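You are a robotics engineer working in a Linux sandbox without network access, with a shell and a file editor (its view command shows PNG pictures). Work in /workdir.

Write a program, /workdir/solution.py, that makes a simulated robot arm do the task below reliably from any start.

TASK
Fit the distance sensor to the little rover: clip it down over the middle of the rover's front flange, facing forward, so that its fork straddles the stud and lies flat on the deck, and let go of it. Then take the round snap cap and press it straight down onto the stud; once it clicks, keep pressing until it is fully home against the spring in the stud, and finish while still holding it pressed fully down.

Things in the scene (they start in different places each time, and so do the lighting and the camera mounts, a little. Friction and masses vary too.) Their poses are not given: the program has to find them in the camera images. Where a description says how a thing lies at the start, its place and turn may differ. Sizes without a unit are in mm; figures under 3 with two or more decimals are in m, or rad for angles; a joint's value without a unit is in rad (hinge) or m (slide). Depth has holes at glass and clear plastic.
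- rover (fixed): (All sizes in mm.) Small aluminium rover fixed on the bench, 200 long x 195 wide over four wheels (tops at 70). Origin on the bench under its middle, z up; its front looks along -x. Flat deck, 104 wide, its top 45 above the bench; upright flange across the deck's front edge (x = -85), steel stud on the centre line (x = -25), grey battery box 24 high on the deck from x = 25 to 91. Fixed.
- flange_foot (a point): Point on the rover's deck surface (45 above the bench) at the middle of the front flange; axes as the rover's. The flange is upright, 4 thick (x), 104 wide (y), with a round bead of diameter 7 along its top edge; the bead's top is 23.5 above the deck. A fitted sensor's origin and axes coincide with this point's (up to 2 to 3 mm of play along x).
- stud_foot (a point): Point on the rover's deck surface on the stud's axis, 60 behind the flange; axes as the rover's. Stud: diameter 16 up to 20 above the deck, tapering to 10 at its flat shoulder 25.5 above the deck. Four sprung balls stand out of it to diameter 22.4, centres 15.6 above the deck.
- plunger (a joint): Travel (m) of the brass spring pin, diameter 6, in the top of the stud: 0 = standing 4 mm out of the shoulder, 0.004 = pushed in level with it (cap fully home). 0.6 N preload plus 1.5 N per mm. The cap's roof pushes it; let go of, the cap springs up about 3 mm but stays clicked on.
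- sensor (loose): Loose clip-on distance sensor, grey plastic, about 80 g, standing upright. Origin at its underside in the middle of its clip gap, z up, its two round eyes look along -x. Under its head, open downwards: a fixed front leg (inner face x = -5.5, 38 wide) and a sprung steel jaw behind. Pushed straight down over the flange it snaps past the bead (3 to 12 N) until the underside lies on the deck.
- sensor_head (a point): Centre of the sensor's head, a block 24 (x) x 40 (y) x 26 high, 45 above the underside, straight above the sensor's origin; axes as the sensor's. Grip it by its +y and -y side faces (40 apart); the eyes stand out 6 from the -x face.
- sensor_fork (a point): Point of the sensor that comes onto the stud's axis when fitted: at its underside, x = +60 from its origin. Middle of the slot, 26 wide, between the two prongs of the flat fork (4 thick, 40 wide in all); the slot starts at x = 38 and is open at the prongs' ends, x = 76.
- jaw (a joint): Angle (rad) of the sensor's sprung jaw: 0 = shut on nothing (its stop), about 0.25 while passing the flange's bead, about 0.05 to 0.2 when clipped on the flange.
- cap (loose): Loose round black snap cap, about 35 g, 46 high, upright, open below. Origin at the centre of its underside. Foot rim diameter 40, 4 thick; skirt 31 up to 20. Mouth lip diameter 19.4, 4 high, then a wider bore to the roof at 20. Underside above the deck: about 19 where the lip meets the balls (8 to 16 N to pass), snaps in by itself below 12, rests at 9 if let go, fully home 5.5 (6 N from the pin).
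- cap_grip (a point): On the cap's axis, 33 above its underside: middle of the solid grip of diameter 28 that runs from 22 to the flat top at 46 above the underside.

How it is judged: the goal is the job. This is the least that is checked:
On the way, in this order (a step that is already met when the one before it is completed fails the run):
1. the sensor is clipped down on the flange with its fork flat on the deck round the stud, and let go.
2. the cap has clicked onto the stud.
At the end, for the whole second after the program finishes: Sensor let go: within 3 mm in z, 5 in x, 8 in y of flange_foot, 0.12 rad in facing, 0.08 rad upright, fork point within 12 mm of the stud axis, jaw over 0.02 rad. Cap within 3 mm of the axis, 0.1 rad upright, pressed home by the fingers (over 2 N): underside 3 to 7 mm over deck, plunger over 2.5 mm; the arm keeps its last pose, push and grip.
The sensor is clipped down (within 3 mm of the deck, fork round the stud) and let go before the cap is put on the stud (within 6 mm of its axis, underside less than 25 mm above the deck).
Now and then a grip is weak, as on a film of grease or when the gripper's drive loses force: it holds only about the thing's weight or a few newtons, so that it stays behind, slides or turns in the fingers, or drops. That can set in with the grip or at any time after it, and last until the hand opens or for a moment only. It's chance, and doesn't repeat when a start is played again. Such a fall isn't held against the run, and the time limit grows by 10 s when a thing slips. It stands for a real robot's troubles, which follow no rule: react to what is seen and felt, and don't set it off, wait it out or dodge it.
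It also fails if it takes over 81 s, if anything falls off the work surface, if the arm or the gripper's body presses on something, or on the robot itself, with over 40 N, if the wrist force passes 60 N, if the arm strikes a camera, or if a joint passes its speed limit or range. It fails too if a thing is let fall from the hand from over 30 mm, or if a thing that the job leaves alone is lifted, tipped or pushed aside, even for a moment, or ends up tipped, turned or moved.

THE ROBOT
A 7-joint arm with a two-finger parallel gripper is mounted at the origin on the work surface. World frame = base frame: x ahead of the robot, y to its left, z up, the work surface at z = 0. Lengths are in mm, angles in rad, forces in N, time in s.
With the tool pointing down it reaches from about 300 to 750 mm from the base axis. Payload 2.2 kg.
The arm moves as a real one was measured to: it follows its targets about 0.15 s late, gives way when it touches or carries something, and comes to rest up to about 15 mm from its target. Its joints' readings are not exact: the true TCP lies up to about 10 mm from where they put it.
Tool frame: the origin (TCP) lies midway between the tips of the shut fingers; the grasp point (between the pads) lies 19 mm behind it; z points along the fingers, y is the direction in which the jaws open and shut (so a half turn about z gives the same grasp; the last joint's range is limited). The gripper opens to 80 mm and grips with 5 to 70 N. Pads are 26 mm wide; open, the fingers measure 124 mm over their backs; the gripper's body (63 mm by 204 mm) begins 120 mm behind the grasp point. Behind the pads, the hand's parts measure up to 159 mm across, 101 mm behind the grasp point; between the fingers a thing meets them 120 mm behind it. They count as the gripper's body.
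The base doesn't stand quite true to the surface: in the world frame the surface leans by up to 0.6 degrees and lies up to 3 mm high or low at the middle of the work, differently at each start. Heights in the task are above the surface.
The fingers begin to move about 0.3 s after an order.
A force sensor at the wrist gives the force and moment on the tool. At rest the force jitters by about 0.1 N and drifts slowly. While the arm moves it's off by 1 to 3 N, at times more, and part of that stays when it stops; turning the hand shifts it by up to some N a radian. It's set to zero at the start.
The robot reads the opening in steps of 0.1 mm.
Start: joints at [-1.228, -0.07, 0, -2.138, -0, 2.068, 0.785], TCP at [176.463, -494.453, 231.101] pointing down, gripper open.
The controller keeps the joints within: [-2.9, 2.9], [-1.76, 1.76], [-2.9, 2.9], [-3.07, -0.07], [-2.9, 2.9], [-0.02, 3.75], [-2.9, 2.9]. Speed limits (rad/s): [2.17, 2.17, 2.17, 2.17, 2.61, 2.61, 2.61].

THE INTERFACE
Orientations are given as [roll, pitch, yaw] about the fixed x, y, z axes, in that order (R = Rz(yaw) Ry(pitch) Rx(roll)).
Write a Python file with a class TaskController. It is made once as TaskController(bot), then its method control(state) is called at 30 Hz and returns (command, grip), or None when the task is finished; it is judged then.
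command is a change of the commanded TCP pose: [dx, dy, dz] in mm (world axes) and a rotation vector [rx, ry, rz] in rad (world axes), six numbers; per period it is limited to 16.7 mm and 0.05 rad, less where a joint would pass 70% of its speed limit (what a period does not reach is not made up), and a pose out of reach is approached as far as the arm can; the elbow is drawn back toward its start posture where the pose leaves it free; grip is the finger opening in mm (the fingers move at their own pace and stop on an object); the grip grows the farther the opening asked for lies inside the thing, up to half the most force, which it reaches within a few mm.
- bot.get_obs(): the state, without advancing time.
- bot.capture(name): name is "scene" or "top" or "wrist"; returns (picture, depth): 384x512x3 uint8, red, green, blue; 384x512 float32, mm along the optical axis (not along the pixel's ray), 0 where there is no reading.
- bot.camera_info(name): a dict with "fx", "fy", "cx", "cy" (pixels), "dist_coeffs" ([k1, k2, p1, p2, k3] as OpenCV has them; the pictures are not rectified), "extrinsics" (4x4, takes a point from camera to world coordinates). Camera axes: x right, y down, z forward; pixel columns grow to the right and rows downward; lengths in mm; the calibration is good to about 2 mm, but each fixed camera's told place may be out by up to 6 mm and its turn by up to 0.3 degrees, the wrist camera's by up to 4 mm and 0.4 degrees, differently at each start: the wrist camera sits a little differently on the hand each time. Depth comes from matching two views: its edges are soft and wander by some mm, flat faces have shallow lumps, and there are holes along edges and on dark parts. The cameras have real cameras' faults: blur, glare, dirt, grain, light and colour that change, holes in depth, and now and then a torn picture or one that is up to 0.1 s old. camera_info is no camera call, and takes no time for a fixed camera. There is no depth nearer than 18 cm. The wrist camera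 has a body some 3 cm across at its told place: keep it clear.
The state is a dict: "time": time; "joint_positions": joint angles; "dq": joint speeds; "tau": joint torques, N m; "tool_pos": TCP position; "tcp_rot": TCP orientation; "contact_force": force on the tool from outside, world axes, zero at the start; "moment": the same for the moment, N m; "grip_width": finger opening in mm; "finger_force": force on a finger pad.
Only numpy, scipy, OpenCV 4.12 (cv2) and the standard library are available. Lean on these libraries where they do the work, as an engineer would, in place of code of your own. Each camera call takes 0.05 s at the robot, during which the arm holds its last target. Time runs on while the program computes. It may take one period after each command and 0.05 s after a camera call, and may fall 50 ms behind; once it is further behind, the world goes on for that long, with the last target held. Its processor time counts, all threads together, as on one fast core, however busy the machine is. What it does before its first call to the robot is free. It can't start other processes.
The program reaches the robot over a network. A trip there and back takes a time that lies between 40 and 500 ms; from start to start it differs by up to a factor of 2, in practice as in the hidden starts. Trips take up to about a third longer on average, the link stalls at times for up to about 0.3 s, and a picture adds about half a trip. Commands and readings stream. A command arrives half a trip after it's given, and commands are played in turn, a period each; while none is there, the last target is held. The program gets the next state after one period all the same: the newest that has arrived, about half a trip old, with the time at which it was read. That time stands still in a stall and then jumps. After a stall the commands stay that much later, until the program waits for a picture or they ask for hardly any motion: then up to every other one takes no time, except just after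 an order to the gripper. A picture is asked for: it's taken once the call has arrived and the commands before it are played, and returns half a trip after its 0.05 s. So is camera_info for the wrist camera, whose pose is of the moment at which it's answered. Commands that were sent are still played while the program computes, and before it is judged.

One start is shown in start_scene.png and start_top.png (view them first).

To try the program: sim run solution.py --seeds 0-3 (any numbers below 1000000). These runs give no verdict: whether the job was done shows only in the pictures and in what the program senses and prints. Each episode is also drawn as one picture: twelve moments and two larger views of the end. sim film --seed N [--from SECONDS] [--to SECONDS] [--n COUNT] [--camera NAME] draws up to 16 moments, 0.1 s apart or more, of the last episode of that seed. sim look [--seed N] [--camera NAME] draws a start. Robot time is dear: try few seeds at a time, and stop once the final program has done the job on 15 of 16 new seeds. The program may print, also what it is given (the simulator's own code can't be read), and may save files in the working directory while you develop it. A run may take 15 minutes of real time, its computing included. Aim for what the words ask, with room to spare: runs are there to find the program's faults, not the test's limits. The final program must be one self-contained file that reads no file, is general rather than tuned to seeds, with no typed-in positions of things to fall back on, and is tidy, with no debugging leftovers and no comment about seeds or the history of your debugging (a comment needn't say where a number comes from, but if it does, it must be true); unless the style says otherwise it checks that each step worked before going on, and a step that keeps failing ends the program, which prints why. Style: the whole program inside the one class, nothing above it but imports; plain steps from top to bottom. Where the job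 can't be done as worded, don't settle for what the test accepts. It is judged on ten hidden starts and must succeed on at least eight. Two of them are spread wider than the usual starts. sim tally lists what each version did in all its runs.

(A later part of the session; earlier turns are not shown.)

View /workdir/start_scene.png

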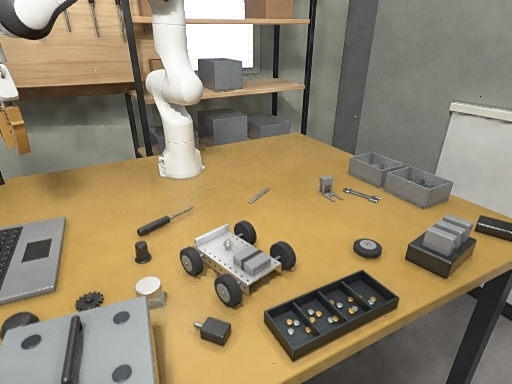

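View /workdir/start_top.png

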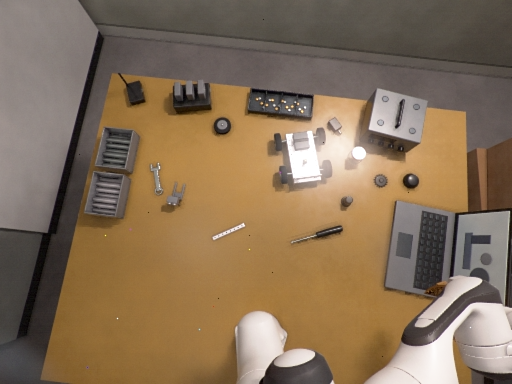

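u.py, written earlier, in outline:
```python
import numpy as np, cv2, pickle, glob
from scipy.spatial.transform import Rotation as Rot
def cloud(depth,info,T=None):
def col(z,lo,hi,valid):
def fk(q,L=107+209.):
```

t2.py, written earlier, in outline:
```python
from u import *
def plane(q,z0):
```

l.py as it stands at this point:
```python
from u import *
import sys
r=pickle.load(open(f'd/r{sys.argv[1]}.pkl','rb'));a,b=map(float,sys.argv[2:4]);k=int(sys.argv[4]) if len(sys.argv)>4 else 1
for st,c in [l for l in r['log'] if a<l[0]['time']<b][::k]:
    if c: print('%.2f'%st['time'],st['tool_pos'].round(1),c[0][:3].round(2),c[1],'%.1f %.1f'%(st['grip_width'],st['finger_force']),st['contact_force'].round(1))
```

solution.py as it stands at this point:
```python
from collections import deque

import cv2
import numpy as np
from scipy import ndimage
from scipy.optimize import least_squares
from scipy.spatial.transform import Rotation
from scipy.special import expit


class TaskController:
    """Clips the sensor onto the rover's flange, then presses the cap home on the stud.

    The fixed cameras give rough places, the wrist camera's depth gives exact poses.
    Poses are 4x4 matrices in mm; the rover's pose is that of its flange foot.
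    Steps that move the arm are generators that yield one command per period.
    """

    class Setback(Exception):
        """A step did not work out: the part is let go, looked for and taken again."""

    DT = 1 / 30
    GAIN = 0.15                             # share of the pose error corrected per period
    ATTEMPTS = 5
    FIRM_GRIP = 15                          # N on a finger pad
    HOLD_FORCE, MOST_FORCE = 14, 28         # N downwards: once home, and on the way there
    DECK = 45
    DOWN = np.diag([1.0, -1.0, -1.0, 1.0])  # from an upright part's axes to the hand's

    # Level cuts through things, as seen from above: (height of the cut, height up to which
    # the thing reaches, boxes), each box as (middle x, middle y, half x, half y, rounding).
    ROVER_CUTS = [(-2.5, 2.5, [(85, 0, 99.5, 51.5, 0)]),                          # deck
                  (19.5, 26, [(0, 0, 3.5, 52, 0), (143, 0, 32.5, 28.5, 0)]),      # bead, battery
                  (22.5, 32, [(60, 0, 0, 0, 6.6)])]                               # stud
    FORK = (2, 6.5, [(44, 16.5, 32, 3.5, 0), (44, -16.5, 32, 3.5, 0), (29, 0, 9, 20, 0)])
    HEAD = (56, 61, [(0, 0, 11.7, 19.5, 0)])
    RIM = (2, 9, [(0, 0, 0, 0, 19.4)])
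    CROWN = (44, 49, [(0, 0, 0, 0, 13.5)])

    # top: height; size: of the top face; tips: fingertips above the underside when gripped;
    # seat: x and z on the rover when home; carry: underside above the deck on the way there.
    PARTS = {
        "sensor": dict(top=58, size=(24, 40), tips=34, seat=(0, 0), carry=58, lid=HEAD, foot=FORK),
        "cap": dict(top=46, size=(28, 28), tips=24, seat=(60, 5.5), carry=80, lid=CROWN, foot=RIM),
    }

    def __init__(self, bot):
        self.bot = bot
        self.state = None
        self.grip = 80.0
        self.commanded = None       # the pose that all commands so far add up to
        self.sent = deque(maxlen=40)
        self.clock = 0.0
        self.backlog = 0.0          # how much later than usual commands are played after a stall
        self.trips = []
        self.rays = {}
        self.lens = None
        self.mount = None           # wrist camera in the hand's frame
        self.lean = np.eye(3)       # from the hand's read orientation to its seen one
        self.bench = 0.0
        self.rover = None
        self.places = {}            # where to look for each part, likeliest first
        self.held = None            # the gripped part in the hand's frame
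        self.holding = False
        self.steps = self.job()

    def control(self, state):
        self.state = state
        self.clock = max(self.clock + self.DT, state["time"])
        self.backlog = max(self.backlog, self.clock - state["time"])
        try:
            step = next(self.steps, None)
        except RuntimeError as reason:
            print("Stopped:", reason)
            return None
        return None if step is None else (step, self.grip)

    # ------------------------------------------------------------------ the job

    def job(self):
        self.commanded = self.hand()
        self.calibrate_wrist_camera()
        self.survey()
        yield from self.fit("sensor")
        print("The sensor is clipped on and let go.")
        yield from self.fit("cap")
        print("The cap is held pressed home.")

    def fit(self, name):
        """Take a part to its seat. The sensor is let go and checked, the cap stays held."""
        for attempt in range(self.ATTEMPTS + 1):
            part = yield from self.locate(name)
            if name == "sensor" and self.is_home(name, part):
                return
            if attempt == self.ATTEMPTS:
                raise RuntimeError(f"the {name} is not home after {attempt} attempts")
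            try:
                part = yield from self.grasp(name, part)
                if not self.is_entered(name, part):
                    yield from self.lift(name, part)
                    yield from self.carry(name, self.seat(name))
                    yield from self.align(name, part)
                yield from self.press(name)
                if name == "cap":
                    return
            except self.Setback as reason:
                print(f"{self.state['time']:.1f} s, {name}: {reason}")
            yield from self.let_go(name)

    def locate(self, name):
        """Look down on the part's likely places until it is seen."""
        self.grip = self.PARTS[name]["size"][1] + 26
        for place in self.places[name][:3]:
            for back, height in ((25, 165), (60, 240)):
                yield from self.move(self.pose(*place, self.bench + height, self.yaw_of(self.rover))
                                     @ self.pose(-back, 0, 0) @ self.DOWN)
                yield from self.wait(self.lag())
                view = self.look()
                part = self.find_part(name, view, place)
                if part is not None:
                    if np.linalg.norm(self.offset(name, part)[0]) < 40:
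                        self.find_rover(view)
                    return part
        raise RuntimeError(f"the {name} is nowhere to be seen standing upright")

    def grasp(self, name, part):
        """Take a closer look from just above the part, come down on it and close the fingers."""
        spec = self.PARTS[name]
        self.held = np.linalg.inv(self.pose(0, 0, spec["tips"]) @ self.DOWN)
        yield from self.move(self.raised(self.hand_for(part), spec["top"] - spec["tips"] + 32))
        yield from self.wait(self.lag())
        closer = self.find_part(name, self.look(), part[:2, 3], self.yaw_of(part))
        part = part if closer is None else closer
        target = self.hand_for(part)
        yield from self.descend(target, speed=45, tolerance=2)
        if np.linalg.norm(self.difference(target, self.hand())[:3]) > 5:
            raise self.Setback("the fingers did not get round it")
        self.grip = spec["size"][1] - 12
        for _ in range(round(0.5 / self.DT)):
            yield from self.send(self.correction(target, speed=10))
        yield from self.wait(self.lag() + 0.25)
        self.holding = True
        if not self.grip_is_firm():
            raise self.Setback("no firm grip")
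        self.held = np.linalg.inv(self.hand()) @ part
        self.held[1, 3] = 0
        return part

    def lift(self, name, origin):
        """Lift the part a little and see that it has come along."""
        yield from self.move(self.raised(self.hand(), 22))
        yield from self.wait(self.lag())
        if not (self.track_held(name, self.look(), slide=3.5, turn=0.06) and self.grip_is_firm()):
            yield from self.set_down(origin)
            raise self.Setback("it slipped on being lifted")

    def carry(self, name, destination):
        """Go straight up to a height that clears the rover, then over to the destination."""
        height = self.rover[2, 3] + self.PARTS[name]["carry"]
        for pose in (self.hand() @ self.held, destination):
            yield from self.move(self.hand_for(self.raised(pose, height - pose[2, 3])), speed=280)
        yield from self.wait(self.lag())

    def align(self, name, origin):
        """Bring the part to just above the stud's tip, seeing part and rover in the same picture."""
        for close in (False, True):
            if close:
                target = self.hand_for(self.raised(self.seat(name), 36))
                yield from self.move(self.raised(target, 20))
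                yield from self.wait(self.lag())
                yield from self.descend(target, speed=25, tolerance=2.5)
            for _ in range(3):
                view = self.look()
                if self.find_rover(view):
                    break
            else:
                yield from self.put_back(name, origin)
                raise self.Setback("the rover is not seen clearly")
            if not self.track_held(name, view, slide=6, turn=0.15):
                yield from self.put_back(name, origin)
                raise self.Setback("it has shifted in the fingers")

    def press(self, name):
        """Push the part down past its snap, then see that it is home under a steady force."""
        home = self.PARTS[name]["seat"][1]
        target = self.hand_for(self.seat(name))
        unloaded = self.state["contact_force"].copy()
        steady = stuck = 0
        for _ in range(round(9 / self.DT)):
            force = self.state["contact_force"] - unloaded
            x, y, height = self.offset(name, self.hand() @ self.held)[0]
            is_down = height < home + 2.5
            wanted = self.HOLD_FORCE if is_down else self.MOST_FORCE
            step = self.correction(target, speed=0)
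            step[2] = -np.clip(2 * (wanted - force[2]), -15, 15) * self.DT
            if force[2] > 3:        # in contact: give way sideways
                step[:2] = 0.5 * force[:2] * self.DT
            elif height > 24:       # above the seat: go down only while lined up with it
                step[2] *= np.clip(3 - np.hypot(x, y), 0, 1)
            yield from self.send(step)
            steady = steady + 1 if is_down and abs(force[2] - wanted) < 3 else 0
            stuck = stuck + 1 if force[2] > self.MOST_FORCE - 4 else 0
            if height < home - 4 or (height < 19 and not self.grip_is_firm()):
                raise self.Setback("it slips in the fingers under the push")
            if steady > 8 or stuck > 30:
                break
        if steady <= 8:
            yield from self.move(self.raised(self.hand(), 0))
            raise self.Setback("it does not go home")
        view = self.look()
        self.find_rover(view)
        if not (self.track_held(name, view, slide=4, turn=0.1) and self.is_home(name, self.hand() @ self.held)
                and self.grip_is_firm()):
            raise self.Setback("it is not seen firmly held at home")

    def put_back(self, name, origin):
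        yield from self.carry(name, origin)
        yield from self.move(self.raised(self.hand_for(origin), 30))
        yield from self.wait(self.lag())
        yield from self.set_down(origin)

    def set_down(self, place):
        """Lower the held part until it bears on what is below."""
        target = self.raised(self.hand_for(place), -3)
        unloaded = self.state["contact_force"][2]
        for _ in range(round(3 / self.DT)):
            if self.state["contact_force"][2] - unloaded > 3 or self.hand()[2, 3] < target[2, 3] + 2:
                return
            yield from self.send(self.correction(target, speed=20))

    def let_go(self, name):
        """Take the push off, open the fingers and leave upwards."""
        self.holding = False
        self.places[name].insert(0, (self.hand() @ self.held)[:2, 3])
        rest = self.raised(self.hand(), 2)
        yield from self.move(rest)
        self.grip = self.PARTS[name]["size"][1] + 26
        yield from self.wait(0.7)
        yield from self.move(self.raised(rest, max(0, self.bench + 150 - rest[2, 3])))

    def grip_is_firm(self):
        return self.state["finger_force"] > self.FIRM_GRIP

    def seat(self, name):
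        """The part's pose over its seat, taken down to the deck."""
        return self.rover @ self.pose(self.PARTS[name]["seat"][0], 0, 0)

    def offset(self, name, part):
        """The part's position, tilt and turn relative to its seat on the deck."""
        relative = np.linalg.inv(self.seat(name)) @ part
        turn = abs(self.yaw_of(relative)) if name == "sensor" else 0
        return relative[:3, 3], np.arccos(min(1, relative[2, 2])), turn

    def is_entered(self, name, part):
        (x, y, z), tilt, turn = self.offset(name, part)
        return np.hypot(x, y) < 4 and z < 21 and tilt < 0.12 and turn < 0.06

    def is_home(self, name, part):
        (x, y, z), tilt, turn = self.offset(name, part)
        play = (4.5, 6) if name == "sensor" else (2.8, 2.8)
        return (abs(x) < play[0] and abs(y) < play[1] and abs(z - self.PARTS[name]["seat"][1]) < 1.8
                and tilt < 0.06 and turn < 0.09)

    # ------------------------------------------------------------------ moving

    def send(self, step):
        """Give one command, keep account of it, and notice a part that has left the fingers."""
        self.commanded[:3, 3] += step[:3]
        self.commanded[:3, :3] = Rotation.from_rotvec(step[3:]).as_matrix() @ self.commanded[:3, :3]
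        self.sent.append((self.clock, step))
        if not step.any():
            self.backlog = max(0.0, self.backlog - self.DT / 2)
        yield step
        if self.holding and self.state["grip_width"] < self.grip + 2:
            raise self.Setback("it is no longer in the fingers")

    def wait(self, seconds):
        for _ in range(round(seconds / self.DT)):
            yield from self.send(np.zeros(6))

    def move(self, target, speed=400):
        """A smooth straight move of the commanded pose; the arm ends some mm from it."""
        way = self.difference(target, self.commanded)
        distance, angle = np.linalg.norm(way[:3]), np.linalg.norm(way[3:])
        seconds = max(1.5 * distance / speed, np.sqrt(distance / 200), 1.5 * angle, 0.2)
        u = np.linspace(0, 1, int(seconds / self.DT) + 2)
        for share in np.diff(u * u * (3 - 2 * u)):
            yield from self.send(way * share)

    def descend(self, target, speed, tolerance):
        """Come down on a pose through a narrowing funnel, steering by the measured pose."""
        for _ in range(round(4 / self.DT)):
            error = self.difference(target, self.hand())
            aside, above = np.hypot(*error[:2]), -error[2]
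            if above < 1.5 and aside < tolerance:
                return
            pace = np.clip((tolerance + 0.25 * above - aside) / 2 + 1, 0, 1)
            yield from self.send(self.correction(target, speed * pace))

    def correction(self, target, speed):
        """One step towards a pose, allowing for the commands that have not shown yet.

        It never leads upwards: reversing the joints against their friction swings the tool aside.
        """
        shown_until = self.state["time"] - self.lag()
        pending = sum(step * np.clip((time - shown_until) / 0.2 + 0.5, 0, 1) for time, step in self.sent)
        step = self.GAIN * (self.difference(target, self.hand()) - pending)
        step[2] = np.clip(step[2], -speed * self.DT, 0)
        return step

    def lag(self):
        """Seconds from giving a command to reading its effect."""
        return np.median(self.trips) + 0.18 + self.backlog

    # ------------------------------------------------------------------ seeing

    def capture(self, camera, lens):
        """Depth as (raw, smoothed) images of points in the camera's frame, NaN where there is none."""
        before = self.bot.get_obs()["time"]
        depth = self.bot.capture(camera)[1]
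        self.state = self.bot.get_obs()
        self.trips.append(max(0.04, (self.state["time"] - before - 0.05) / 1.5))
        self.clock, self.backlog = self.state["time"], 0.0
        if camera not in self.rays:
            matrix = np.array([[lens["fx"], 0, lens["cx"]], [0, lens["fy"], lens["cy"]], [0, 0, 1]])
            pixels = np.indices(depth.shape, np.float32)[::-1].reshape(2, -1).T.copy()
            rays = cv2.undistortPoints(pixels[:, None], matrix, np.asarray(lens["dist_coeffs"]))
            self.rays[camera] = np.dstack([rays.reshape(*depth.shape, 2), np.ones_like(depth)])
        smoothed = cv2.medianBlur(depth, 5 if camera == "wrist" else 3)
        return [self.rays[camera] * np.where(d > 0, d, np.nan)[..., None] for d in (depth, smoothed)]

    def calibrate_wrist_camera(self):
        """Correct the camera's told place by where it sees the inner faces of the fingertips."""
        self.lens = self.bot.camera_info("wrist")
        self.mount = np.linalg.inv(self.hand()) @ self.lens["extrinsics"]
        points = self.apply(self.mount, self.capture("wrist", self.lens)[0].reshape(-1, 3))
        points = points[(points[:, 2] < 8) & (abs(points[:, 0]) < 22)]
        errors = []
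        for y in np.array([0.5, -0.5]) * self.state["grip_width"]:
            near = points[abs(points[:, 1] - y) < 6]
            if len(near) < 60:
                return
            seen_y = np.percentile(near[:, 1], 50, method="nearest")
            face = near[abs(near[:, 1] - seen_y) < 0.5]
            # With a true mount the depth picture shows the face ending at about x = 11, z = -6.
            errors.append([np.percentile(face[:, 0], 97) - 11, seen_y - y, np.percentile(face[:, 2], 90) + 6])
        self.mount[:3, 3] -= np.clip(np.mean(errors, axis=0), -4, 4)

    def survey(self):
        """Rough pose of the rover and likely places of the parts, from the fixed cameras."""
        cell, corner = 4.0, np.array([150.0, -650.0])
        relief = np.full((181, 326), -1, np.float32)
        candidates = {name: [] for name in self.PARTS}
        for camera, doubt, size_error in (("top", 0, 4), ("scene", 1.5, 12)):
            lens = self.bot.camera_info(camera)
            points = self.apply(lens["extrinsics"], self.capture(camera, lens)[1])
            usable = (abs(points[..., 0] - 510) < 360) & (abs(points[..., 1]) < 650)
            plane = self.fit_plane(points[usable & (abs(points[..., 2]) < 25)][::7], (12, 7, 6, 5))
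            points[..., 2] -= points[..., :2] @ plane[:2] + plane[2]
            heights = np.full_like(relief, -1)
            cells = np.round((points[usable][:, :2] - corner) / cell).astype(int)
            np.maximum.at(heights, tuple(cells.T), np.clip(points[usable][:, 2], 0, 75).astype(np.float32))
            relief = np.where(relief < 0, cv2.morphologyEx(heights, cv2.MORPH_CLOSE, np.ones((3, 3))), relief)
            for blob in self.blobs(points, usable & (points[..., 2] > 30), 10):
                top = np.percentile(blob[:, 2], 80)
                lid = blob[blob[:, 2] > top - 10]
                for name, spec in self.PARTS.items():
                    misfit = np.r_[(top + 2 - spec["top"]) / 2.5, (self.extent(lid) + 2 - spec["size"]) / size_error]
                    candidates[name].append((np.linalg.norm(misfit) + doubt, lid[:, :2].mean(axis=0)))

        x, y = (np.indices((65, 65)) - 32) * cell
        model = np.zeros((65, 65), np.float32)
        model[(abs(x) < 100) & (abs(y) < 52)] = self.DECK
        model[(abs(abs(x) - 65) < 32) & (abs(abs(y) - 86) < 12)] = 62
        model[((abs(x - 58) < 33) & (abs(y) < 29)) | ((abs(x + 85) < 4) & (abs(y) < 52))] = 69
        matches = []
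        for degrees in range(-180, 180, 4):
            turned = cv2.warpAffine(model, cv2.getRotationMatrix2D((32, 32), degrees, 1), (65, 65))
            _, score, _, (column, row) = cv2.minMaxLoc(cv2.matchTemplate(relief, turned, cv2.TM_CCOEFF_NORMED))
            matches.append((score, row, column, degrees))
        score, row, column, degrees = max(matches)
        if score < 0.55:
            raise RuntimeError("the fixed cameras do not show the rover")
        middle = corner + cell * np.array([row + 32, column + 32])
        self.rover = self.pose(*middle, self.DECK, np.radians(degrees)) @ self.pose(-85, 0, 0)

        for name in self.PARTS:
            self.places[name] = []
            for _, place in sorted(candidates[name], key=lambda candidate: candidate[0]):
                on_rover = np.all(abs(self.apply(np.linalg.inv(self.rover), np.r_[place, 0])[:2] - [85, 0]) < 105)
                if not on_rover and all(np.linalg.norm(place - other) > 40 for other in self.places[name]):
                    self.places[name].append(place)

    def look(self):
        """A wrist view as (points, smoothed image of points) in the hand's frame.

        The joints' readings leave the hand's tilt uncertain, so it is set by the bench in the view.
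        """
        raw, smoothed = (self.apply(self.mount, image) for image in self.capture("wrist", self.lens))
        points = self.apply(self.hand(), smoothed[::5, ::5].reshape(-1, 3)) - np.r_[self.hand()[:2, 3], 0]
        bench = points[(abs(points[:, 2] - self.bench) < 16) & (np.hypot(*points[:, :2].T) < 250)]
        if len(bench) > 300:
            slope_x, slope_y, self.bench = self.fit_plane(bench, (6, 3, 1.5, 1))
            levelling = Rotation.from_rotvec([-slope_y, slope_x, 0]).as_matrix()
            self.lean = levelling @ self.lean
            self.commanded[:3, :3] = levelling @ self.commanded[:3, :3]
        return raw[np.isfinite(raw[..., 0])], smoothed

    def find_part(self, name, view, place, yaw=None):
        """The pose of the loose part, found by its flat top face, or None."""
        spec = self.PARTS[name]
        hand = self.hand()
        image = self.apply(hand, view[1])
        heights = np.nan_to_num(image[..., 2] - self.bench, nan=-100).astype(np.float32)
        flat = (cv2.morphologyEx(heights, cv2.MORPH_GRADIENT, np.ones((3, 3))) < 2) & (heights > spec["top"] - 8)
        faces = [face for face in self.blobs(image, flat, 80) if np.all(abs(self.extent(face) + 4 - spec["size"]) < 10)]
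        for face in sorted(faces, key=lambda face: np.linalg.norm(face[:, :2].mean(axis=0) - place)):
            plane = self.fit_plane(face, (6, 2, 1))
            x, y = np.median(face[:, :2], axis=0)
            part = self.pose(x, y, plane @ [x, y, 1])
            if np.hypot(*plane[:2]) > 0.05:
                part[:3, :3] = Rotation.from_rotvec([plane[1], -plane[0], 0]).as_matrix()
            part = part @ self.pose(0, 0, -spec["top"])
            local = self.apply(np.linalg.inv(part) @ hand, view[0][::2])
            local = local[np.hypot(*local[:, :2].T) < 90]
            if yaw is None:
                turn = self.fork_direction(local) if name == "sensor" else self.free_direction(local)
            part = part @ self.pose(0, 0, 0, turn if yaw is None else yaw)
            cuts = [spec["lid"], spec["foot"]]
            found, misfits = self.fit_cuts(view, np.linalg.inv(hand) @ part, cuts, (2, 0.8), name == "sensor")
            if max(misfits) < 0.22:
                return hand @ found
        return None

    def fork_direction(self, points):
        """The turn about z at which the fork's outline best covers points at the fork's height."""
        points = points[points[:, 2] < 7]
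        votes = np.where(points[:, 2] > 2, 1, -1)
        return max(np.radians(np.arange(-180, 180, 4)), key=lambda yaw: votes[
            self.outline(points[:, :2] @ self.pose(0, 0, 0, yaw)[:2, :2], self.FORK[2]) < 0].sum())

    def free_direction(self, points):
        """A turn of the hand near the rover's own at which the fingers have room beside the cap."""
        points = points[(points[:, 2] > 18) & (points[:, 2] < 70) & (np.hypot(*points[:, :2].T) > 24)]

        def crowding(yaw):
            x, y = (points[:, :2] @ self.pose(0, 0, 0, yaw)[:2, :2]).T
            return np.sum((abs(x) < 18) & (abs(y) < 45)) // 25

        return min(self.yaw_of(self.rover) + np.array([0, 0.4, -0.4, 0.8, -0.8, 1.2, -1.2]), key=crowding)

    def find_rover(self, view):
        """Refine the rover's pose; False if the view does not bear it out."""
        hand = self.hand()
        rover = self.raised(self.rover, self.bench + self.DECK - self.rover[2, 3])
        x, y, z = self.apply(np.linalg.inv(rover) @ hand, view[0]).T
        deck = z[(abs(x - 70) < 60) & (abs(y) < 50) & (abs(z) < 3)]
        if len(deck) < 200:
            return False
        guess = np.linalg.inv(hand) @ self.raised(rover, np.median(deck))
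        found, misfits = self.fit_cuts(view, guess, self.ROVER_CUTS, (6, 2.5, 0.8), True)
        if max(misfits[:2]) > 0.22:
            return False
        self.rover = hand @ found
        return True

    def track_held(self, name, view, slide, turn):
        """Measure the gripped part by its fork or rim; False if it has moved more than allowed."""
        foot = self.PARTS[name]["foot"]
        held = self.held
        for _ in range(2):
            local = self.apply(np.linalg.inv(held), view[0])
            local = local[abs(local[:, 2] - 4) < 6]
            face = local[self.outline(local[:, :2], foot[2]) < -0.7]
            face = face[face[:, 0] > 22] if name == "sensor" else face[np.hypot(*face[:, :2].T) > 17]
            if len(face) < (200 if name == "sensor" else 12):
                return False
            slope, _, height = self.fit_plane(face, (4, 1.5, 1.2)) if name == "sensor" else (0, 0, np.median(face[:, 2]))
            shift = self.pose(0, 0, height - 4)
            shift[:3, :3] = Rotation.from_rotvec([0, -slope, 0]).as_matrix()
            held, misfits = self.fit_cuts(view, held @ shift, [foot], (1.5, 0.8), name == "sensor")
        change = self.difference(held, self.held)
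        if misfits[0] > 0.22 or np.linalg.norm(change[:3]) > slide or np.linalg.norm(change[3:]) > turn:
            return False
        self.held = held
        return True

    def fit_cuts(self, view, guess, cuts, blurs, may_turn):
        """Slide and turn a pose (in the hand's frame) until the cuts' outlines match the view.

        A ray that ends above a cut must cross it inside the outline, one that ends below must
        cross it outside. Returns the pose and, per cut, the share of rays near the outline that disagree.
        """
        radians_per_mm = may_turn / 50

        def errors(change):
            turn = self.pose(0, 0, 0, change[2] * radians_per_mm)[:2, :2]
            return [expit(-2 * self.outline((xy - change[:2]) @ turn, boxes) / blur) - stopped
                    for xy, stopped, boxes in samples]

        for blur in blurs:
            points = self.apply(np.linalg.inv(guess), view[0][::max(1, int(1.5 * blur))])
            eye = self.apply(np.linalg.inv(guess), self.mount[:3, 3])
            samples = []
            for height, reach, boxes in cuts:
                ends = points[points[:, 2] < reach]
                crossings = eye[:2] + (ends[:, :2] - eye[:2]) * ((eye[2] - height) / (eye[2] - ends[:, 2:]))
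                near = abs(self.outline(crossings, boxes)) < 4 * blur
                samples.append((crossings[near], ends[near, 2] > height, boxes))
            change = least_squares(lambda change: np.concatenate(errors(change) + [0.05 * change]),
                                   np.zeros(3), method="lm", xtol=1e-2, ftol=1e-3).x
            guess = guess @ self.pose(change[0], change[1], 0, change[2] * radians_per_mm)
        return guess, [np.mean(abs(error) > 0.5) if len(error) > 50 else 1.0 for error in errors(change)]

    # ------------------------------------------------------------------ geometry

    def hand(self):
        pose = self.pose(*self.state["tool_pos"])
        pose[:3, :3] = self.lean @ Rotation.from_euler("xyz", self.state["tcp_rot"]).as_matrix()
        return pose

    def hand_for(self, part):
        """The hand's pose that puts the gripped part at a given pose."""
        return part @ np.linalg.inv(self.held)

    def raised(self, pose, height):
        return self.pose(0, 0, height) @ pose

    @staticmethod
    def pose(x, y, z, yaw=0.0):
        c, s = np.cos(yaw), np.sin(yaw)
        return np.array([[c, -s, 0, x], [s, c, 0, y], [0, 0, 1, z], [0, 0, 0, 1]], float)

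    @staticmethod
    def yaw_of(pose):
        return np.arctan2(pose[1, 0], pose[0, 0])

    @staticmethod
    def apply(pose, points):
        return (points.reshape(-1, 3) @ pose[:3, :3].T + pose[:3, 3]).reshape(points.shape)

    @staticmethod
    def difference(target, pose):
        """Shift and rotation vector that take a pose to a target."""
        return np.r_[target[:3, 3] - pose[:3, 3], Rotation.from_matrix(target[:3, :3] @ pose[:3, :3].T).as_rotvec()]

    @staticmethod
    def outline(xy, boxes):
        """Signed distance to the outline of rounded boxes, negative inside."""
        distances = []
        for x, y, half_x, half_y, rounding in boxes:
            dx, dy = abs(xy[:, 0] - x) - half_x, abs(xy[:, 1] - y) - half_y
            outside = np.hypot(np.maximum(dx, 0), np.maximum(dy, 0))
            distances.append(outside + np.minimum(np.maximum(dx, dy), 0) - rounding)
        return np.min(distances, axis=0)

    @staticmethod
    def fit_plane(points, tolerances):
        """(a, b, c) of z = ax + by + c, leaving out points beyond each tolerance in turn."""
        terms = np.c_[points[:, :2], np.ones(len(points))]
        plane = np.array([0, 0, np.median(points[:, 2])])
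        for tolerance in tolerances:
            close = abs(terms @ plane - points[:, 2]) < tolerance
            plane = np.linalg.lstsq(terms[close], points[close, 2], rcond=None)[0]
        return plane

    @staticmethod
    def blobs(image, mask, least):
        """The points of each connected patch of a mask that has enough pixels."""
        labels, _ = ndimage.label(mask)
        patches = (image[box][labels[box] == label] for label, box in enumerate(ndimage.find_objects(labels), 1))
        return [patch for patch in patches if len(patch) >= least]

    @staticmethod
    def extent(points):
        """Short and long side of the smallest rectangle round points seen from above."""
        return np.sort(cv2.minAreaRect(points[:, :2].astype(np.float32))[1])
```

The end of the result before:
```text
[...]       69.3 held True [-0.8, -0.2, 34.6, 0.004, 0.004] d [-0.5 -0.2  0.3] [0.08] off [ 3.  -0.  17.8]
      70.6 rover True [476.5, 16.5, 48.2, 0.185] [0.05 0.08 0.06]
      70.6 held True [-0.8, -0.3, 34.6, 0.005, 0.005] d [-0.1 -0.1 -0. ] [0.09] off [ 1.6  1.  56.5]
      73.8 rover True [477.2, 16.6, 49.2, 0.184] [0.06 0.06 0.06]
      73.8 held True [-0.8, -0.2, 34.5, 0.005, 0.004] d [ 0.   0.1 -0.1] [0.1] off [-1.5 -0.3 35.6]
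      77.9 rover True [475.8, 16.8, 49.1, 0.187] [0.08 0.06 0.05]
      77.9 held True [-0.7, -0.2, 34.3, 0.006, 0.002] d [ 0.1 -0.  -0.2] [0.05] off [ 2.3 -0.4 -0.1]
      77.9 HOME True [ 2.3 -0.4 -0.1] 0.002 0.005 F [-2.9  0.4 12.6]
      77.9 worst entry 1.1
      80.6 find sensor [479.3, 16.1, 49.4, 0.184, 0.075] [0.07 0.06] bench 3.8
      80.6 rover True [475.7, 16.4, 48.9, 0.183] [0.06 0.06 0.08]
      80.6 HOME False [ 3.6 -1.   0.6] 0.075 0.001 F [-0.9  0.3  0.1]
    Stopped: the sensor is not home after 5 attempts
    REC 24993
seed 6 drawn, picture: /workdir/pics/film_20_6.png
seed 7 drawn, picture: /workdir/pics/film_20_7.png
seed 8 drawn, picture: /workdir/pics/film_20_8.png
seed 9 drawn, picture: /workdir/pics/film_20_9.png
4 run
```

```bash
cd /workdir; cat > t4.py <<'E'
from u import *
from t2 import scat
from solution import TaskController as C
rows=[]
for k,rv,ts in (('24993',(475.6,16.3,48.8,.184),(19.6,22.4,23.6)),('26755',(531.9, 8.2, 48.9, 0.191),(16.3,20.5,23.3))):
    r=pickle.load(open(f'd/r{k}.pkl','rb'));sh=[s for s in r['shots'] if s[0]=='wrist']
    class B:
        def get_obs(s): return s.st
        def capture(s,n): return None,s.d
    b=B();c=C(b);c.mount=r['mount'];c.lens=r['info']['wrist'];c.commanded=np.eye(4);c.rover=c.pose(*rv);c.bench=4
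    T=[]
    for t in ts:
        s=min(sh,key=lambda s:abs(s[3]['time']-t))
        b.d,b.st=s[2],s[3];v=c.look();c.find_rover(v)
        p=c.apply(np.linalg.inv(c.rover)@c.hand(),v[0]);p=p[(p[:,2]>-4)&(p[:,2]<62)&(abs(p[:,1])<19)]
        T.append(scat(p,(0,2),(35,30),s=5,W=620,H=400,cv=abs(p[:,1])))
    rows.append(np.hstack(T))
cv2.imwrite('m.png',np.vstack(rows))
E
python3 t4.py; python3 l.py 24993 19.3 22.3 2; sim film --seed 9 --from 19.6 --to 21.6 --n 8 --camera wrist
```

View /workdir/m.png

```text
19.34 [479.3  17.1  82.9] [-0.02  0.01 -0.05] 28 37.9 35.0 [-1.8  0.6 12.3]
19.74 [479.2  17.1  82.8] [-0.03 -0.18  1.5 ] 28 37.9 35.0 [-1.9  0.4 13.1]
19.82 [479.2  17.1  82.8] [-0.05 -0.3   2.58] 28 37.9 35.0 [-1.8  0.4 12.9]
19.89 [479.2  17.1  82.8] [-0.05 -0.3   2.58] 28 37.9 35.0 [-1.9  0.5 12.9]
19.95 [479.2  17.1  82.8] [-0.03 -0.18  1.5 ] 28 37.9 35.0 [-1.8  0.3 12.9]
20.02 [479.2  17.1  82.8] [0. 0. 0.] 66 37.9 35.0 [-1.9  0.3 12.9]
20.08 [479.3  17.1  82.9] [0. 0. 0.] 66 37.9 35.0 [-0.8  0.1  8.6]
20.16 [479.4  17.1  83. ] [0. 0. 0.] 66 37.9 35.0 [-0.3 -0.2  3.6]
20.23 [479.4  17.1  83.1] [0. 0. 0.] 66 37.9 35.0 [-0.2 -0.3  1.9]
20.28 [479.4  17.1  83.1] [0. 0. 0.] 66 37.9 35.0 [-0.1 -0.3  1.8]
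20.35 [479.4  17.1  83.1] [0. 0. 0.] 66 37.9 35.0 [-0.1 -0.4  2. ]
20.42 [479.4  17.1  83.1] [0. 0. 0.] 66 37.9 35.0 [-0.2 -0.1  1.9]
20.48 [479.4  17.1  83.1] [0. 0. 0.] 66 39.2 9.1 [-0.4 -0.2  1.9]
20.55 [479.4  17.3  83.1] [0. 0. 0.] 66 44.1 0.0 [-0.5  0.1 -0.1]
20.62 [479.4  17.6  83.1] [0. 0. 0.] 66 51.2 0.0 [ 0.1  0.4 -0.2]
20.68 [479.4  17.7  83.1] [0. 0. 0.] 66 57.0 0.0 [-0.3  0.4 -0.2]
20.76 [479.4  17.8  83.1] [-0.    0.    1.76] 66 63.5 0.0 [-0.4  0.2 -0. ]
20.79 [479.4  17.8  83.1] [-0.    0.    3.61] 66 64.8 0.0 [-0.2  0.3 -0.1]
20.86 [479.4  17.7  83.1] [-0.    0.    4.89] 66 65.6 0.0 [-0.2  0.4  0.2]
20.86 [479.4  17.7  83.1] [-0.   0.   5.6] 66 65.6 0.0 [-0.2  0.4  0.2]
21.02 [479.5  17.6  83.3] [-0.    0.    5.74] 66 66.0 0.0 [-0.2  0.1 -0.6]
21.09 [480.   17.7  84.2] [-0.    0.    5.32] 66 66.0 0.0 [-0.3  0.3 -0.1]
21.14 [480.5  17.8  85. ] [-0.    0.    4.32] 66 66.0 0.0 [-0.3  0.3 -0.7]
21.19 [481.3  17.8  86.4] [-0.    0.    2.75] 66 66.0 0.0 [-0.6  0.1 -1.5]
21.28 [484.2  18.   93. ] [-0.    0.    0.62] 66 66.0 0.0 [-0.6  0.2 -1.8]
21.34 [486.   18.1 100.8] [-1.39 -0.27  0.82] 66 66.0 0.0 [-0.7 -1.1 -1.3]
21.39 [487.2  18.2 109.4] [-2.63 -0.51  1.55] 66 66.0 0.0 [-0.8 -0.3 -0.7]
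21.48 [488.4  18.3 127.5] [-3.17 -0.61  1.86] 66 66.0 0.0 [-0.3  0.1  0. ]
21.55 [488.   18.2 139.9] [-2.99 -0.58  1.75] 66 66.0 0.0 [-0.8  0.1  0.2]
21.62 [486.5  18.2 150.2] [-2.1  -0.4   1.23] 66 66.0 0.0 [-0.7  0.8  1. ]
21.69 [484.9  18.1 155. ] [-0.5 -0.1  0.3] 66 66.0 0.0 [-0.8  0.2  0.7]
21.76 [483.   17.9 156.7] [0. 0. 0.] 66 66.0 0.0 [-0.4  0.4  0.4]
21.82 [480.7  17.4 156.9] [0. 0. 0.] 66 66.0 0.0 [0.2 0.4 0.8]
21.88 [476.9  16.5 157.1] [0. 0. 0.] 66 66.0 0.0 [ 0.4  0.7 -0.6]
21.94 [472.7  15.6 158.3] [0. 0. 0.] 66 66.0 0.0 [ 0.   0.2 -0.6]
22.01 [468.   14.6 161. ] [0. 0. 0.] 66 66.0 0.0 [-0.4  0.2  0.7]
22.08 [463.8  14.  164.7] [0. 0. 0.] 66 66.0 0.0 [-0.8  0.   0.2]
22.16 [461.4  13.9 167.5] [ 0.33  0.06 -0.43] 66 66.0 0.0 [-0.6  0.3  0.7]
picture: /workdir/pics/part_0_9.png
```

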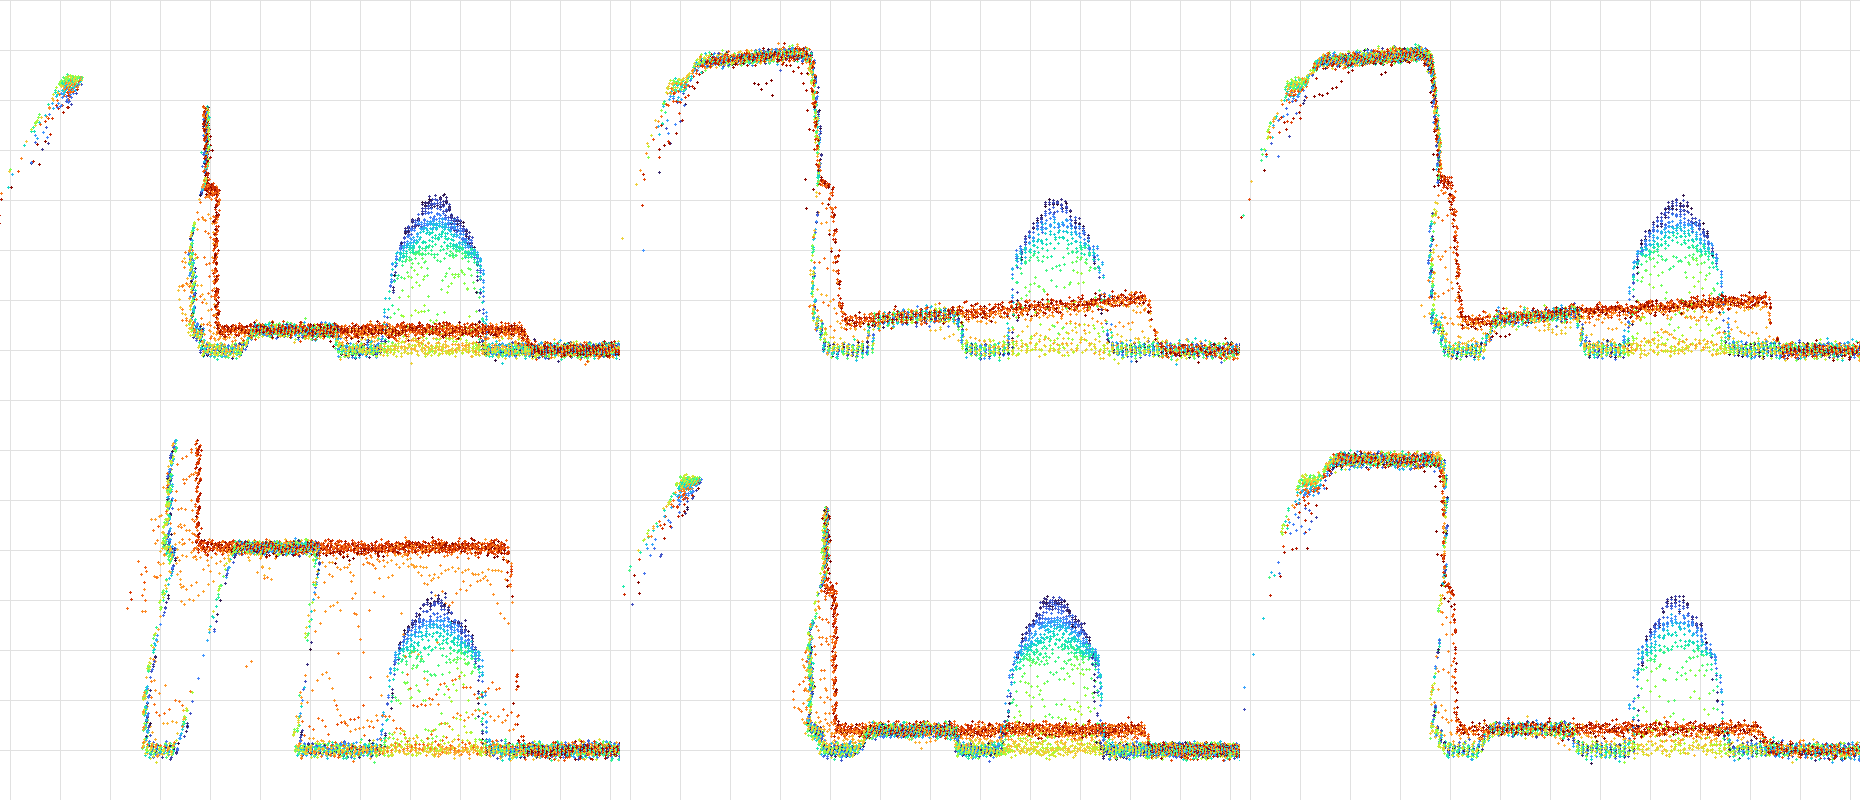

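```bash
cd /workdir; cat solution.py tail.py > x1.py; cat >> x1.py <<'E'
    _k=0
    def is_entered(s,n,p): return np.linalg.norm(s.offset(n,p)[0])<10
    def is_home(s,n,p): return super().is_home(n,p) and s.holding
    def let_go(s,n):
        s._k+=1; k=s._k
        s.holding=False; s.places[n].insert(0,(s.hand()@s.held)[:2,3])
        rest=s.raised(s.hand(),2); ex=s.rover[:3,0]
        T=rest.copy()
        if k==2: T[:3,3]+=-8*ex
        if k==3: T[:3,3]+=8*ex
        if k==4: T=T@np.block([[Rotation.from_rotvec([0,-0.08,0]).as_matrix(),np.zeros((3,1))],[np.zeros((1,3)),1]]); T[2,3]-=3
        if k==5: T[2,3]-=2
        yield from s.move(T); yield from s.wait(0.6); s._p('variant',k,s.state['contact_force'].round(1),s.state['moment'].round(2))
        if k in(1,5):
            for g in np.linspace(37,41,45): s.grip=g; yield from s.wait(1/30)
        s.grip=66; yield from s.wait(0.7)
        v=s.look(); p=s.apply(np.linalg.inv(s.rover)@s.hand(),v[0]); p=p[(abs(p[:,0]-68)<5)&(abs(abs(p[:,1])-16.5)<2)]; s._p('fork top just after',np.median(p[:,2]).round(1))
        yield from s.move(s.raised(rest,70))
E
sim run x1.py --seeds 9 | grep -E "variant|fork|HOME|seed"
```

```text
seed 9: ran (66.03 s, 1.91 s of it while the program computed)
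      20.8 variant 1 [-0.6 -0.4  2.1] [-0.25  0.12  0.04]
      23.3 fork top just after 9.8
      31.2 variant 2 [ 0.6 -0.  -0.8] [-0.14 -0.15 -0.  ]
      32.1 fork top just after 10.2
      41.0 variant 3 [-6.  -1.6  3.8] [-0.75  1.83 -0.1 ]
      42.0 fork top just after 9.5
      50.5 variant 4 [-2.5 -0.9  2.5] [-0.43  0.35 -0.05]
      51.4 fork top just after 8.9
      60.3 variant 5 [-4.5 -0.6  5.8] [-0.47  1.32  0.  ]
      62.8 fork top just after 8.8
seed 9 drawn, picture: /workdir/pics/film_21_9.png
```

```bash
cd /workdir; python3 - <<'E'
s=open('solution.py').read()
s=s.replace('''        (x, y, z), tilt, turn = self.offset(name, part)
        play = (4.5, 6) if name == "sensor" else (2.8, 2.8)
        return (abs(x) < play[0] and abs(y) < play[1] and abs(z - self.PARTS[name]["seat"][1]) < 1.8
                and tilt < 0.06 and turn < 0.09)
''','''        """Once let go, the sensor may be rocked forward in its play by its own jaw's spring;
        the cap's rim then presses the fork flat again."""
        (x, y, z), tilt, turn = self.offset(name, part)
        play = (5, 6) if name == "sensor" else (2.8, 2.8)
        return (abs(x) < play[0] and abs(y) < play[1] and abs(z - self.PARTS[name]["seat"][1]) < 1.8
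                and tilt < (0.05 if self.holding else 0.1) and turn < 0.09)
''')
open('solution.py','w').write(s)
E
cat > fault.py <<'E'
_B2=TaskController
class TaskController(_B2):
    # FAULTS: (part, step, delay, kind)
    act=None
    def arm(s,n,ph):
        for f in list(FAULTS):
            if f[0]==n and f[1]==ph: FAULTS.remove(f); s.act=[s.state['time']+f[2],f[3],s.PARTS[n]['size'][1],0]
    def carry(s,n,d): s.arm(n,'carry'); return super().carry(n,d)
    def lift(s,n,d): s.arm(n,'lift'); return super().lift(n,d)
    def align(s,n,d): s.arm(n,'align'); return super().align(n,d)
    def press(s,n): s.arm(n,'press'); return super().press(n)
    def control(s,st):
        a=s.act; on=a and st['time']>a[0]
        if on and a[1]=='grease': st=dict(st,finger_force=35.)
        r=super().control(st)
        if r is None or not on: return r
        if not a[3]: a[3]=1; s._p('FAULT',a[1])
        if s.grip>a[2]: s.act=None; return r
        if a[1]=='drop':
            if st['time']>a[0]+0.35: s.act=None
            return r[0],a[2]+1.0
        return r[0],a[2]-(0.8 if a[2]<30 else 0.6)
E
cat > gf.sh <<'E'
f=f_$1.py; (cat solution.py tail.py; echo "FAULTS=$2"; cat fault.py) > $f; sim run $f --seeds $1 > o_$1.txt 2>&1; rm $f
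E
sh gf.sh 9 "[('cap','press',0,'grease')]" & sh gf.sh 10 "[('sensor','press',0,'grease')]" & sh gf.sh 11 "[('sensor','carry',1.0,'drop'),('cap','carry',1.0,'drop')]" & sh gf.sh 12 "[('sensor','align',1.5,'drop'),('cap','align',1.5,'drop')]" & wait; cat o_9.txt o_10.txt o_11.txt o_12.txt
```

```text
seed 9: ran (65.18 s, 2.0 s of it while the program computed)
  peaks (forces smoothed over 0.04 s; joint_speed as a share of its limit): {'wrist_N': 15.83, 'joint_speed': 0.34}
  printed:
      4.7 find sensor [544.2, 274.8, 2.8, 0.113, 0.0] [0.08 0.06] bench 2.9
      6.1 find sensor [544.1, 275.7, 3.3, 0.114, 0.0] [0.05 0.06] bench 3.3
      10.3 held True [-1.3, -0.2, 33.9, -0.003, 0.003] d [-0.9 -0.2 -0.1] [0.09] off [118.2 236.8 -22.4]
      13.2 rover True [476.5, 16.9, 49.3, 0.186] [0.06 0.07 0.06]
      13.2 held True [-1.4, -0.3, 34.0, -0.004, 0.002] d [-0.1 -0.1  0.1] [0.1] off [ 3.9 -0.6 51.3]
      15.5 rover True [476.3, 16.6, 49.0, 0.186] [0.06 0.06 0.06]
      15.5 held True [-1.5, -0.1, 33.9, -0.005, 0.001] d [-0.2  0.1 -0. ] [0.09] off [-1.3  0.5 36. ]
      19.6 rover True [475.8, 16.8, 49.1, 0.187] [0.08 0.05 0.04]
      19.6 held True [-1.3, -0.0, 33.7, -0.003, 0.002] d [ 0.2  0.1 -0.3] [0.06] off [ 2.3 -0.4 -0.1]
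      19.6 HOME True [ 2.3 -0.4 -0.1] 0.001 0.005 F [-4.   0.  15.4]
      19.6 worst entry 0.7
      22.4 find sensor [479.4, 16.3, 49.5, 0.182, 0.074] [0.06 0.06] bench 3.8
      22.4 rover True [475.7, 16.2, 48.9, 0.184] [0.04 0.07 0.07]
      22.4 HOME True [ 3.6 -0.6  0.6] 0.074 0.003 F [-0.4  0.1 -0. ]
    The sensor is clipped on and let go.
      24.2 find cap [501.0, -264.4, 5.8, 0.184, 0.0] [0.04 0.13] bench 5.7
      25.5 find cap [501.4, -264.9, 5.9, 0.184, 0.0] [0.05 0.09] bench 5.9
    29.1 s, cap: no firm grip
      31.9 find cap [500.2, -263.6, 5.1, 0.184, 0.0] [0.05 0.13] bench 5.0
      33.2 find cap [501.0, -263.9, 5.7, 0.184, 0.0] [0.06 0.07] bench 5.7
    36.5 s, cap: no firm grip
      39.2 find cap [500.5, -264.1, 5.1, 0.184, 0.0] [0.07 0.1 ] bench 5.1
      40.6 find cap [501.3, -264.5, 5.9, 0.184, 0.0] [0.04 0.09] bench 5.8
      44.9 held True [-0.9, -0.0, 24.3, -0.001, 0.002] d [-0.4 -0.  -0. ] [0.05] off [ -81.9 -284.   -23. ]
      47.9 rover True [476.6, 16.5, 49.2, 0.181] [0.05 0.08 1.  ]
      47.9 held True [-1.0, 0.0, 24.3, -0.001, 0.002] d [-0.1  0.  -0. ] [0.04] off [ 2.   1.1 77.1]
      50.5 rover True [476.6, 16.6, 48.8, 0.186] [0.06 0.07 1.  ]
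      50.5 held True [-0.9, 0.0, 24.3, -0.001, 0.002] d [0.1 0.  0. ] [0.04] off [-0.  -0.7 37.1]
      50.6 FAULT grease
      54.2 rover True [476.5, 17.1, 48.0, 0.186] [0.07 0.1  1.  ]
      54.2 held False [-0.9, 0.0, 24.3, -0.001, 0.002] d [0. 0. 0.] [0.27] off [ 8.4 -0.2  3.9]
    54.2 s, cap: it is not seen firmly held at home
      57.0 find cap [535.9, 27.7, 57.3, 0.186, 0.0] [0.08 0.13] bench 3.7
      57.0 rover True [476.1, 16.7, 48.8, 0.184] [0.06 0.06 1.  ]
      58.1 find cap [536.9, 28.1, 58.3, 0.186, 0.0] [0.07 0.12] bench 4.5
      63.6 rover True [476.4, 17.1, 48.9, 0.186] [0.09 0.08 1.  ]
      63.6 held True [-1.8, -0.3, 21.1, -0.0, 0.001] d [-1.7 -0.3 -3.2] [0.04] off [-0.5  0.1  5.2]
      63.6 HOME True [-0.5  0.1  5.2] 0.006 0 F [-2.2  0.5 13.7]
      63.6 worst entry 0.0
    The cap is held pressed home.
    REC 24993
seed 9 drawn, picture: /workdir/pics/film_22_9.png
1 run
seed 10: ran (44.21 s, 1.68 s of it while the program computed)
  peaks (forces smoothed over 0.04 s; joint_speed as a share of its limit): {'wrist_N': 22.48, 'joint_speed': 0.4}
  printed:
      3.4 find sensor [469.1, -250.5, 4.4, 0.278, 0.0] [0.1  0.07] bench 4.6
      5.3 find sensor [468.8, -251.4, 4.0, 0.277, 0.0] [0.06 0.06] bench 4.2
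      10.2 held True [2.0, -0.1, 34.2, -0.016, 0.01] d [ 0.7 -0.1  0.1] [0.07] off [  73.4 -335.7  -21.7]
      13.9 rover True [496.1, 81.8, 50.4, -0.252] [0.05 0.07 0.08]
      13.9 held True [1.9, -0.2, 34.2, -0.011, 0.011] d [-0.  -0.1 -0. ] [0.08] off [ 1.5  1.6 50.7]
      17.2 rover True [496.5, 81.8, 50.0, -0.252] [0.05 0.06 0.09]
      17.2 held True [1.9, -0.1, 34.2, -0.015, 0.01] d [-0.   0.1 -0. ] [0.09] off [-1.2 -0.4 36.9]
      17.4 FAULT grease
      21.6 rover True [495.5, 82.5, 49.9, -0.253] [0.06 0.05 0.07]
      21.6 held True [2.0, 0.1, 32.4, -0.015, 0.009] d [ 0.1  0.2 -1.7] [0.05] off [ 2.2  0.7 -0.1]
      21.6 HOME True [ 2.2  0.7 -0.1] 0.004 0.005 F [-1.4 -1.6 12.9]
    21.6 s, sensor: it is not seen firmly held at home
      24.4 find sensor [498.2, 81.8, 50.2, -0.257, 0.0] [0.07 0.09] bench 5.4
      24.4 rover True [496.0, 81.2, 50.4, -0.253] [0.05 0.09 0.07]
      24.4 HOME True [ 2.   1.1 -0.1] 0.0 0.005 F [ 0.1 -0.4 -0.1]
    The sensor is clipped on and let go.
      26.5 find cap [576.0, 360.3, 6.9, -0.253, 0.0] [0.11 0.13] bench 6.9
      27.9 find cap [576.1, 360.3, 6.5, -0.253, 0.0] [0.05 0.09] bench 6.6
      32.7 held True [-1.6, 0.1, 23.1, 0.0, 0.0] d [-1.1  0.1 -0.4] [0.03] off [-48.5 293.7 -23.7]
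      35.8 rover True [496.5, 81.4, 50.2, -0.253] [0.04 0.07 0.06]
      35.8 held True [-2.1, -0.0, 25.8, 0.0, 0.0] d [-0.5 -0.1  2.8] [0.03] off [-1.  -4.3 75.1]
      38.6 rover True [496.3, 81.6, 49.9, -0.252] [0.03 0.06 1.  ]
      38.6 held True [-2.2, -0.0, 25.8, 0.0, 0.0] d [-0.1 -0.  -0. ] [0.03] off [ 0.1 -0.1 36.9]
      42.6 rover True [495.9, 81.9, 49.7, -0.252] [0.04 0.07 1.  ]
      42.6 held True [-2.1, 0.2, 25.7, 0.0, 0.0] d [ 0.   0.2 -0.2] [0.05] off [0.5 0.4 5.5]
      42.6 HOME True [0.5 0.4 5.5] 0.003 0 F [-2.5 -1.6 15.8]
      42.6 worst entry 0.2
    The cap is held pressed home.
    REC 27651
seed 10 drawn, picture: /workdir/pics/film_23_10.png
1 run
seed 11: ran (26.43 s, 0.79 s of it while the program computed)
  peaks (forces smoothed over 0.04 s; joint_speed as a share of its limit): {'wrist_N': 4.96, 'joint_speed': 0.45}
  printed:
      5.2 find sensor [507.9, 295.4, -0.3, -0.769, 0.0] [0.1  0.07] bench -0.3
      6.6 find sensor [508.7, 296.4, -0.1, -0.773, 0.0] [0.07 0.06] bench 0.0
      11.1 held True [-1.3, 0.4, 33.1, -0.01, 0.01] d [-1.2  0.4 -0.9] [0.08] off [ 47.9 177.3 -25.7]
      12.1 FAULT drop
    13.1 s, sensor: it is no longer in the fingers
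      15.5 find sensor None [0.41 0.44] bench 0.1
      16.9 find sensor None [0.33 0.48] bench -0.5
      18.7 find sensor None [0.44 0.5 ] bench 0.5
      20.2 find sensor None [0.29 0.43] bench 0.1
      23.8 find sensor None None bench 3.6
      25.1 find sensor None None bench 3.3
    Stopped: the sensor is nowhere to be seen standing upright
    REC 23364
seed 11 drawn, picture: /workdir/pics/film_25_11.png
1 run
seed 12: ran (64.44 s, 2.22 s of it while the program computed)
  peaks (forces smoothed over 0.04 s; joint_speed as a share of its limit): {'wrist_N': 20.44, 'joint_speed': 0.58}
  printed:
      3.4 find sensor [562.3, -228.3, 7.2, -0.29, 0.0] [0.06 0.07] bench 7.1
      4.7 find sensor [563.6, -228.8, 8.2, -0.283, 0.0] [0.09 0.05] bench 8.2
      8.8 held True [0.2, -0.6, 34.2, -0.01, 0.007] d [ 0.3 -0.6  0.1] [0.08] off [ 217.3 -360.   -17.5]
      12.3 rover True [433.3, 161.3, 49.8, -0.237] [0.03 0.06 0.08]
      12.3 held True [0.1, -0.4, 34.3, -0.01, 0.007] d [-0.1  0.1  0.1] [0.1] off [-3.9 -2.5 50.9]
      13.6 FAULT drop
      14.8 rover True [433.1, 161.9, 49.8, -0.234] [0.05 0.06 0.06]
      14.8 held False [0.1, -0.4, 34.3, -0.01, 0.007] d [0. 0. 0.] None off [-0.7  0.6 37.1]
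    14.9 s, sensor: it is no longer in the fingers
      17.2 find sensor [433.2, 159.2, 63.4, -0.241, 0.19] [0.09 0.09] bench 4.2
      17.2 rover True [432.5, 161.0, 49.3, -0.239] [0.04 0.08 0.06]
      17.2 HOME False [ 1.1 -1.6 14.1] 0.19 0.002 F [-0.3 -0.2  0.1]
      18.3 find sensor [433.6, 158.5, 64.7, -0.242, 0.202] [0.07 0.09] bench 5.5
      22.2 held True [0.7, 0.3, 35.1, -0.004, 0.02] d [1.2 0.3 1.6] [0.09] off [ 5.8  1.8 32.4]
      23.5 rover True [434.3, 160.5, 50.5, -0.239] [0.05 0.07 0.07]
      23.5 held True [0.8, 0.2, 35.0, -0.002, 0.019] d [ 0.  -0.1 -0.1] [0.1] off [-8.2  0.4 56.7]
      25.6 rover True [433.3, 161.6, 49.8, -0.236] [0.05 0.07 0.05]
      25.6 held True [0.7, 0.3, 35.1, -0.004, 0.019] d [-0.   0.1  0. ] [0.09] off [ 1.6 -1.1 37.6]
      30.1 rover True [433.3, 161.9, 49.5, -0.235] [0.07 0.06 0.06]
      30.1 held True [0.9, -0.0, 34.9, 0.0, 0.02] d [ 0.1 -0.3 -0.2] [0.06] off [ 2.  -0.  -0.2]
      30.1 HOME True [ 2.  -0.  -0.2] 0.004 0.004 F [-2.5 -1.6 16.2]
      30.1 worst entry 1.2
      33.0 find sensor [435.7, 160.6, 50.1, -0.238, 0.06] [0.08 0.06] bench 4.5
      33.0 rover True [432.8, 161.6, 49.6, -0.238] [0.02 0.07 0.07]
      33.0 HOME True [ 3.1 -0.2  0.5] 0.06 0.0 F [-0.2  0.2  0.1]
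    The sensor is clipped on and let go.
      34.8 find cap [492.3, 374.3, 4.8, -0.238, 0.0] [0.07 0.15] bench 4.7
      36.0 find cap [493.0, 375.2, 5.1, -0.238, 0.0] [0.05 0.08] bench 5.1
      40.7 held True [-1.5, -0.3, 24.0, 0.004, 0.008] d [-0.2 -0.3 -0.2] [0.02] off [-47.6 225.1 -24.3]
      43.3 rover True [433.5, 162.1, 50.5, -0.235] [0.04 0.06 0.12]
      43.3 held True [-1.8, -0.2, 23.9, 0.004, 0.008] d [-0.3  0.1 -0.1] [0.05] off [-1.1 -5.6 77.4]
      44.6 FAULT drop
    45.6 s, cap: it is no longer in the fingers
      48.2 find cap [490.2, 149.3, 68.9, -0.145, 0.588] [0.05 0.09] bench 5.1
      48.2 rover True [433.1, 161.3, 50.1, -0.235] [0.06 0.07 1.  ]
      49.9 find cap [489.4, 154.3, 68.6, -0.033, 0.647] [0.12 0.16] bench 4.1
      54.7 held True [-4.2, -0.9, 24.3, -0.001, 0.004] d [-2.  -0.9  0.4] [0.03] off [-1.1 12.9 35.3]
      56.8 rover True [433.3, 162.6, 50.7, -0.235] [0.04 0.06 1.  ]
      56.8 held True [-4.2, -0.8, 24.4, -0.001, 0.004] d [-0.   0.1  0.1] [0.03] off [ 2.7 -2.4 77.4]
      59.1 rover True [433.8, 161.7, 50.3, -0.234] [0.05 0.07 1.  ]
      59.1 held True [-4.0, -0.8, 24.4, -0.001, 0.004] d [ 0.2 -0.1 -0. ] [0.03] off [ 0.2  0.9 36.1]
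      62.9 rover True [433.9, 161.8, 50.3, -0.235] [0.08 0.09 1.  ]
      62.9 held True [-3.8, -0.4, 23.7, -0.001, 0.004] d [ 0.2  0.4 -0.6] [0.03] off [0.5 1.3 5.1]
      62.9 HOME True [0.5 1.3 5.1] 0.006 0 F [-1.7 -0.1 14.1]
      62.9 worst entry 0.4
    The cap is held pressed home.
    REC 24310
seed 12 drawn, picture: /workdir/pics/film_24_12.png
1 run
```

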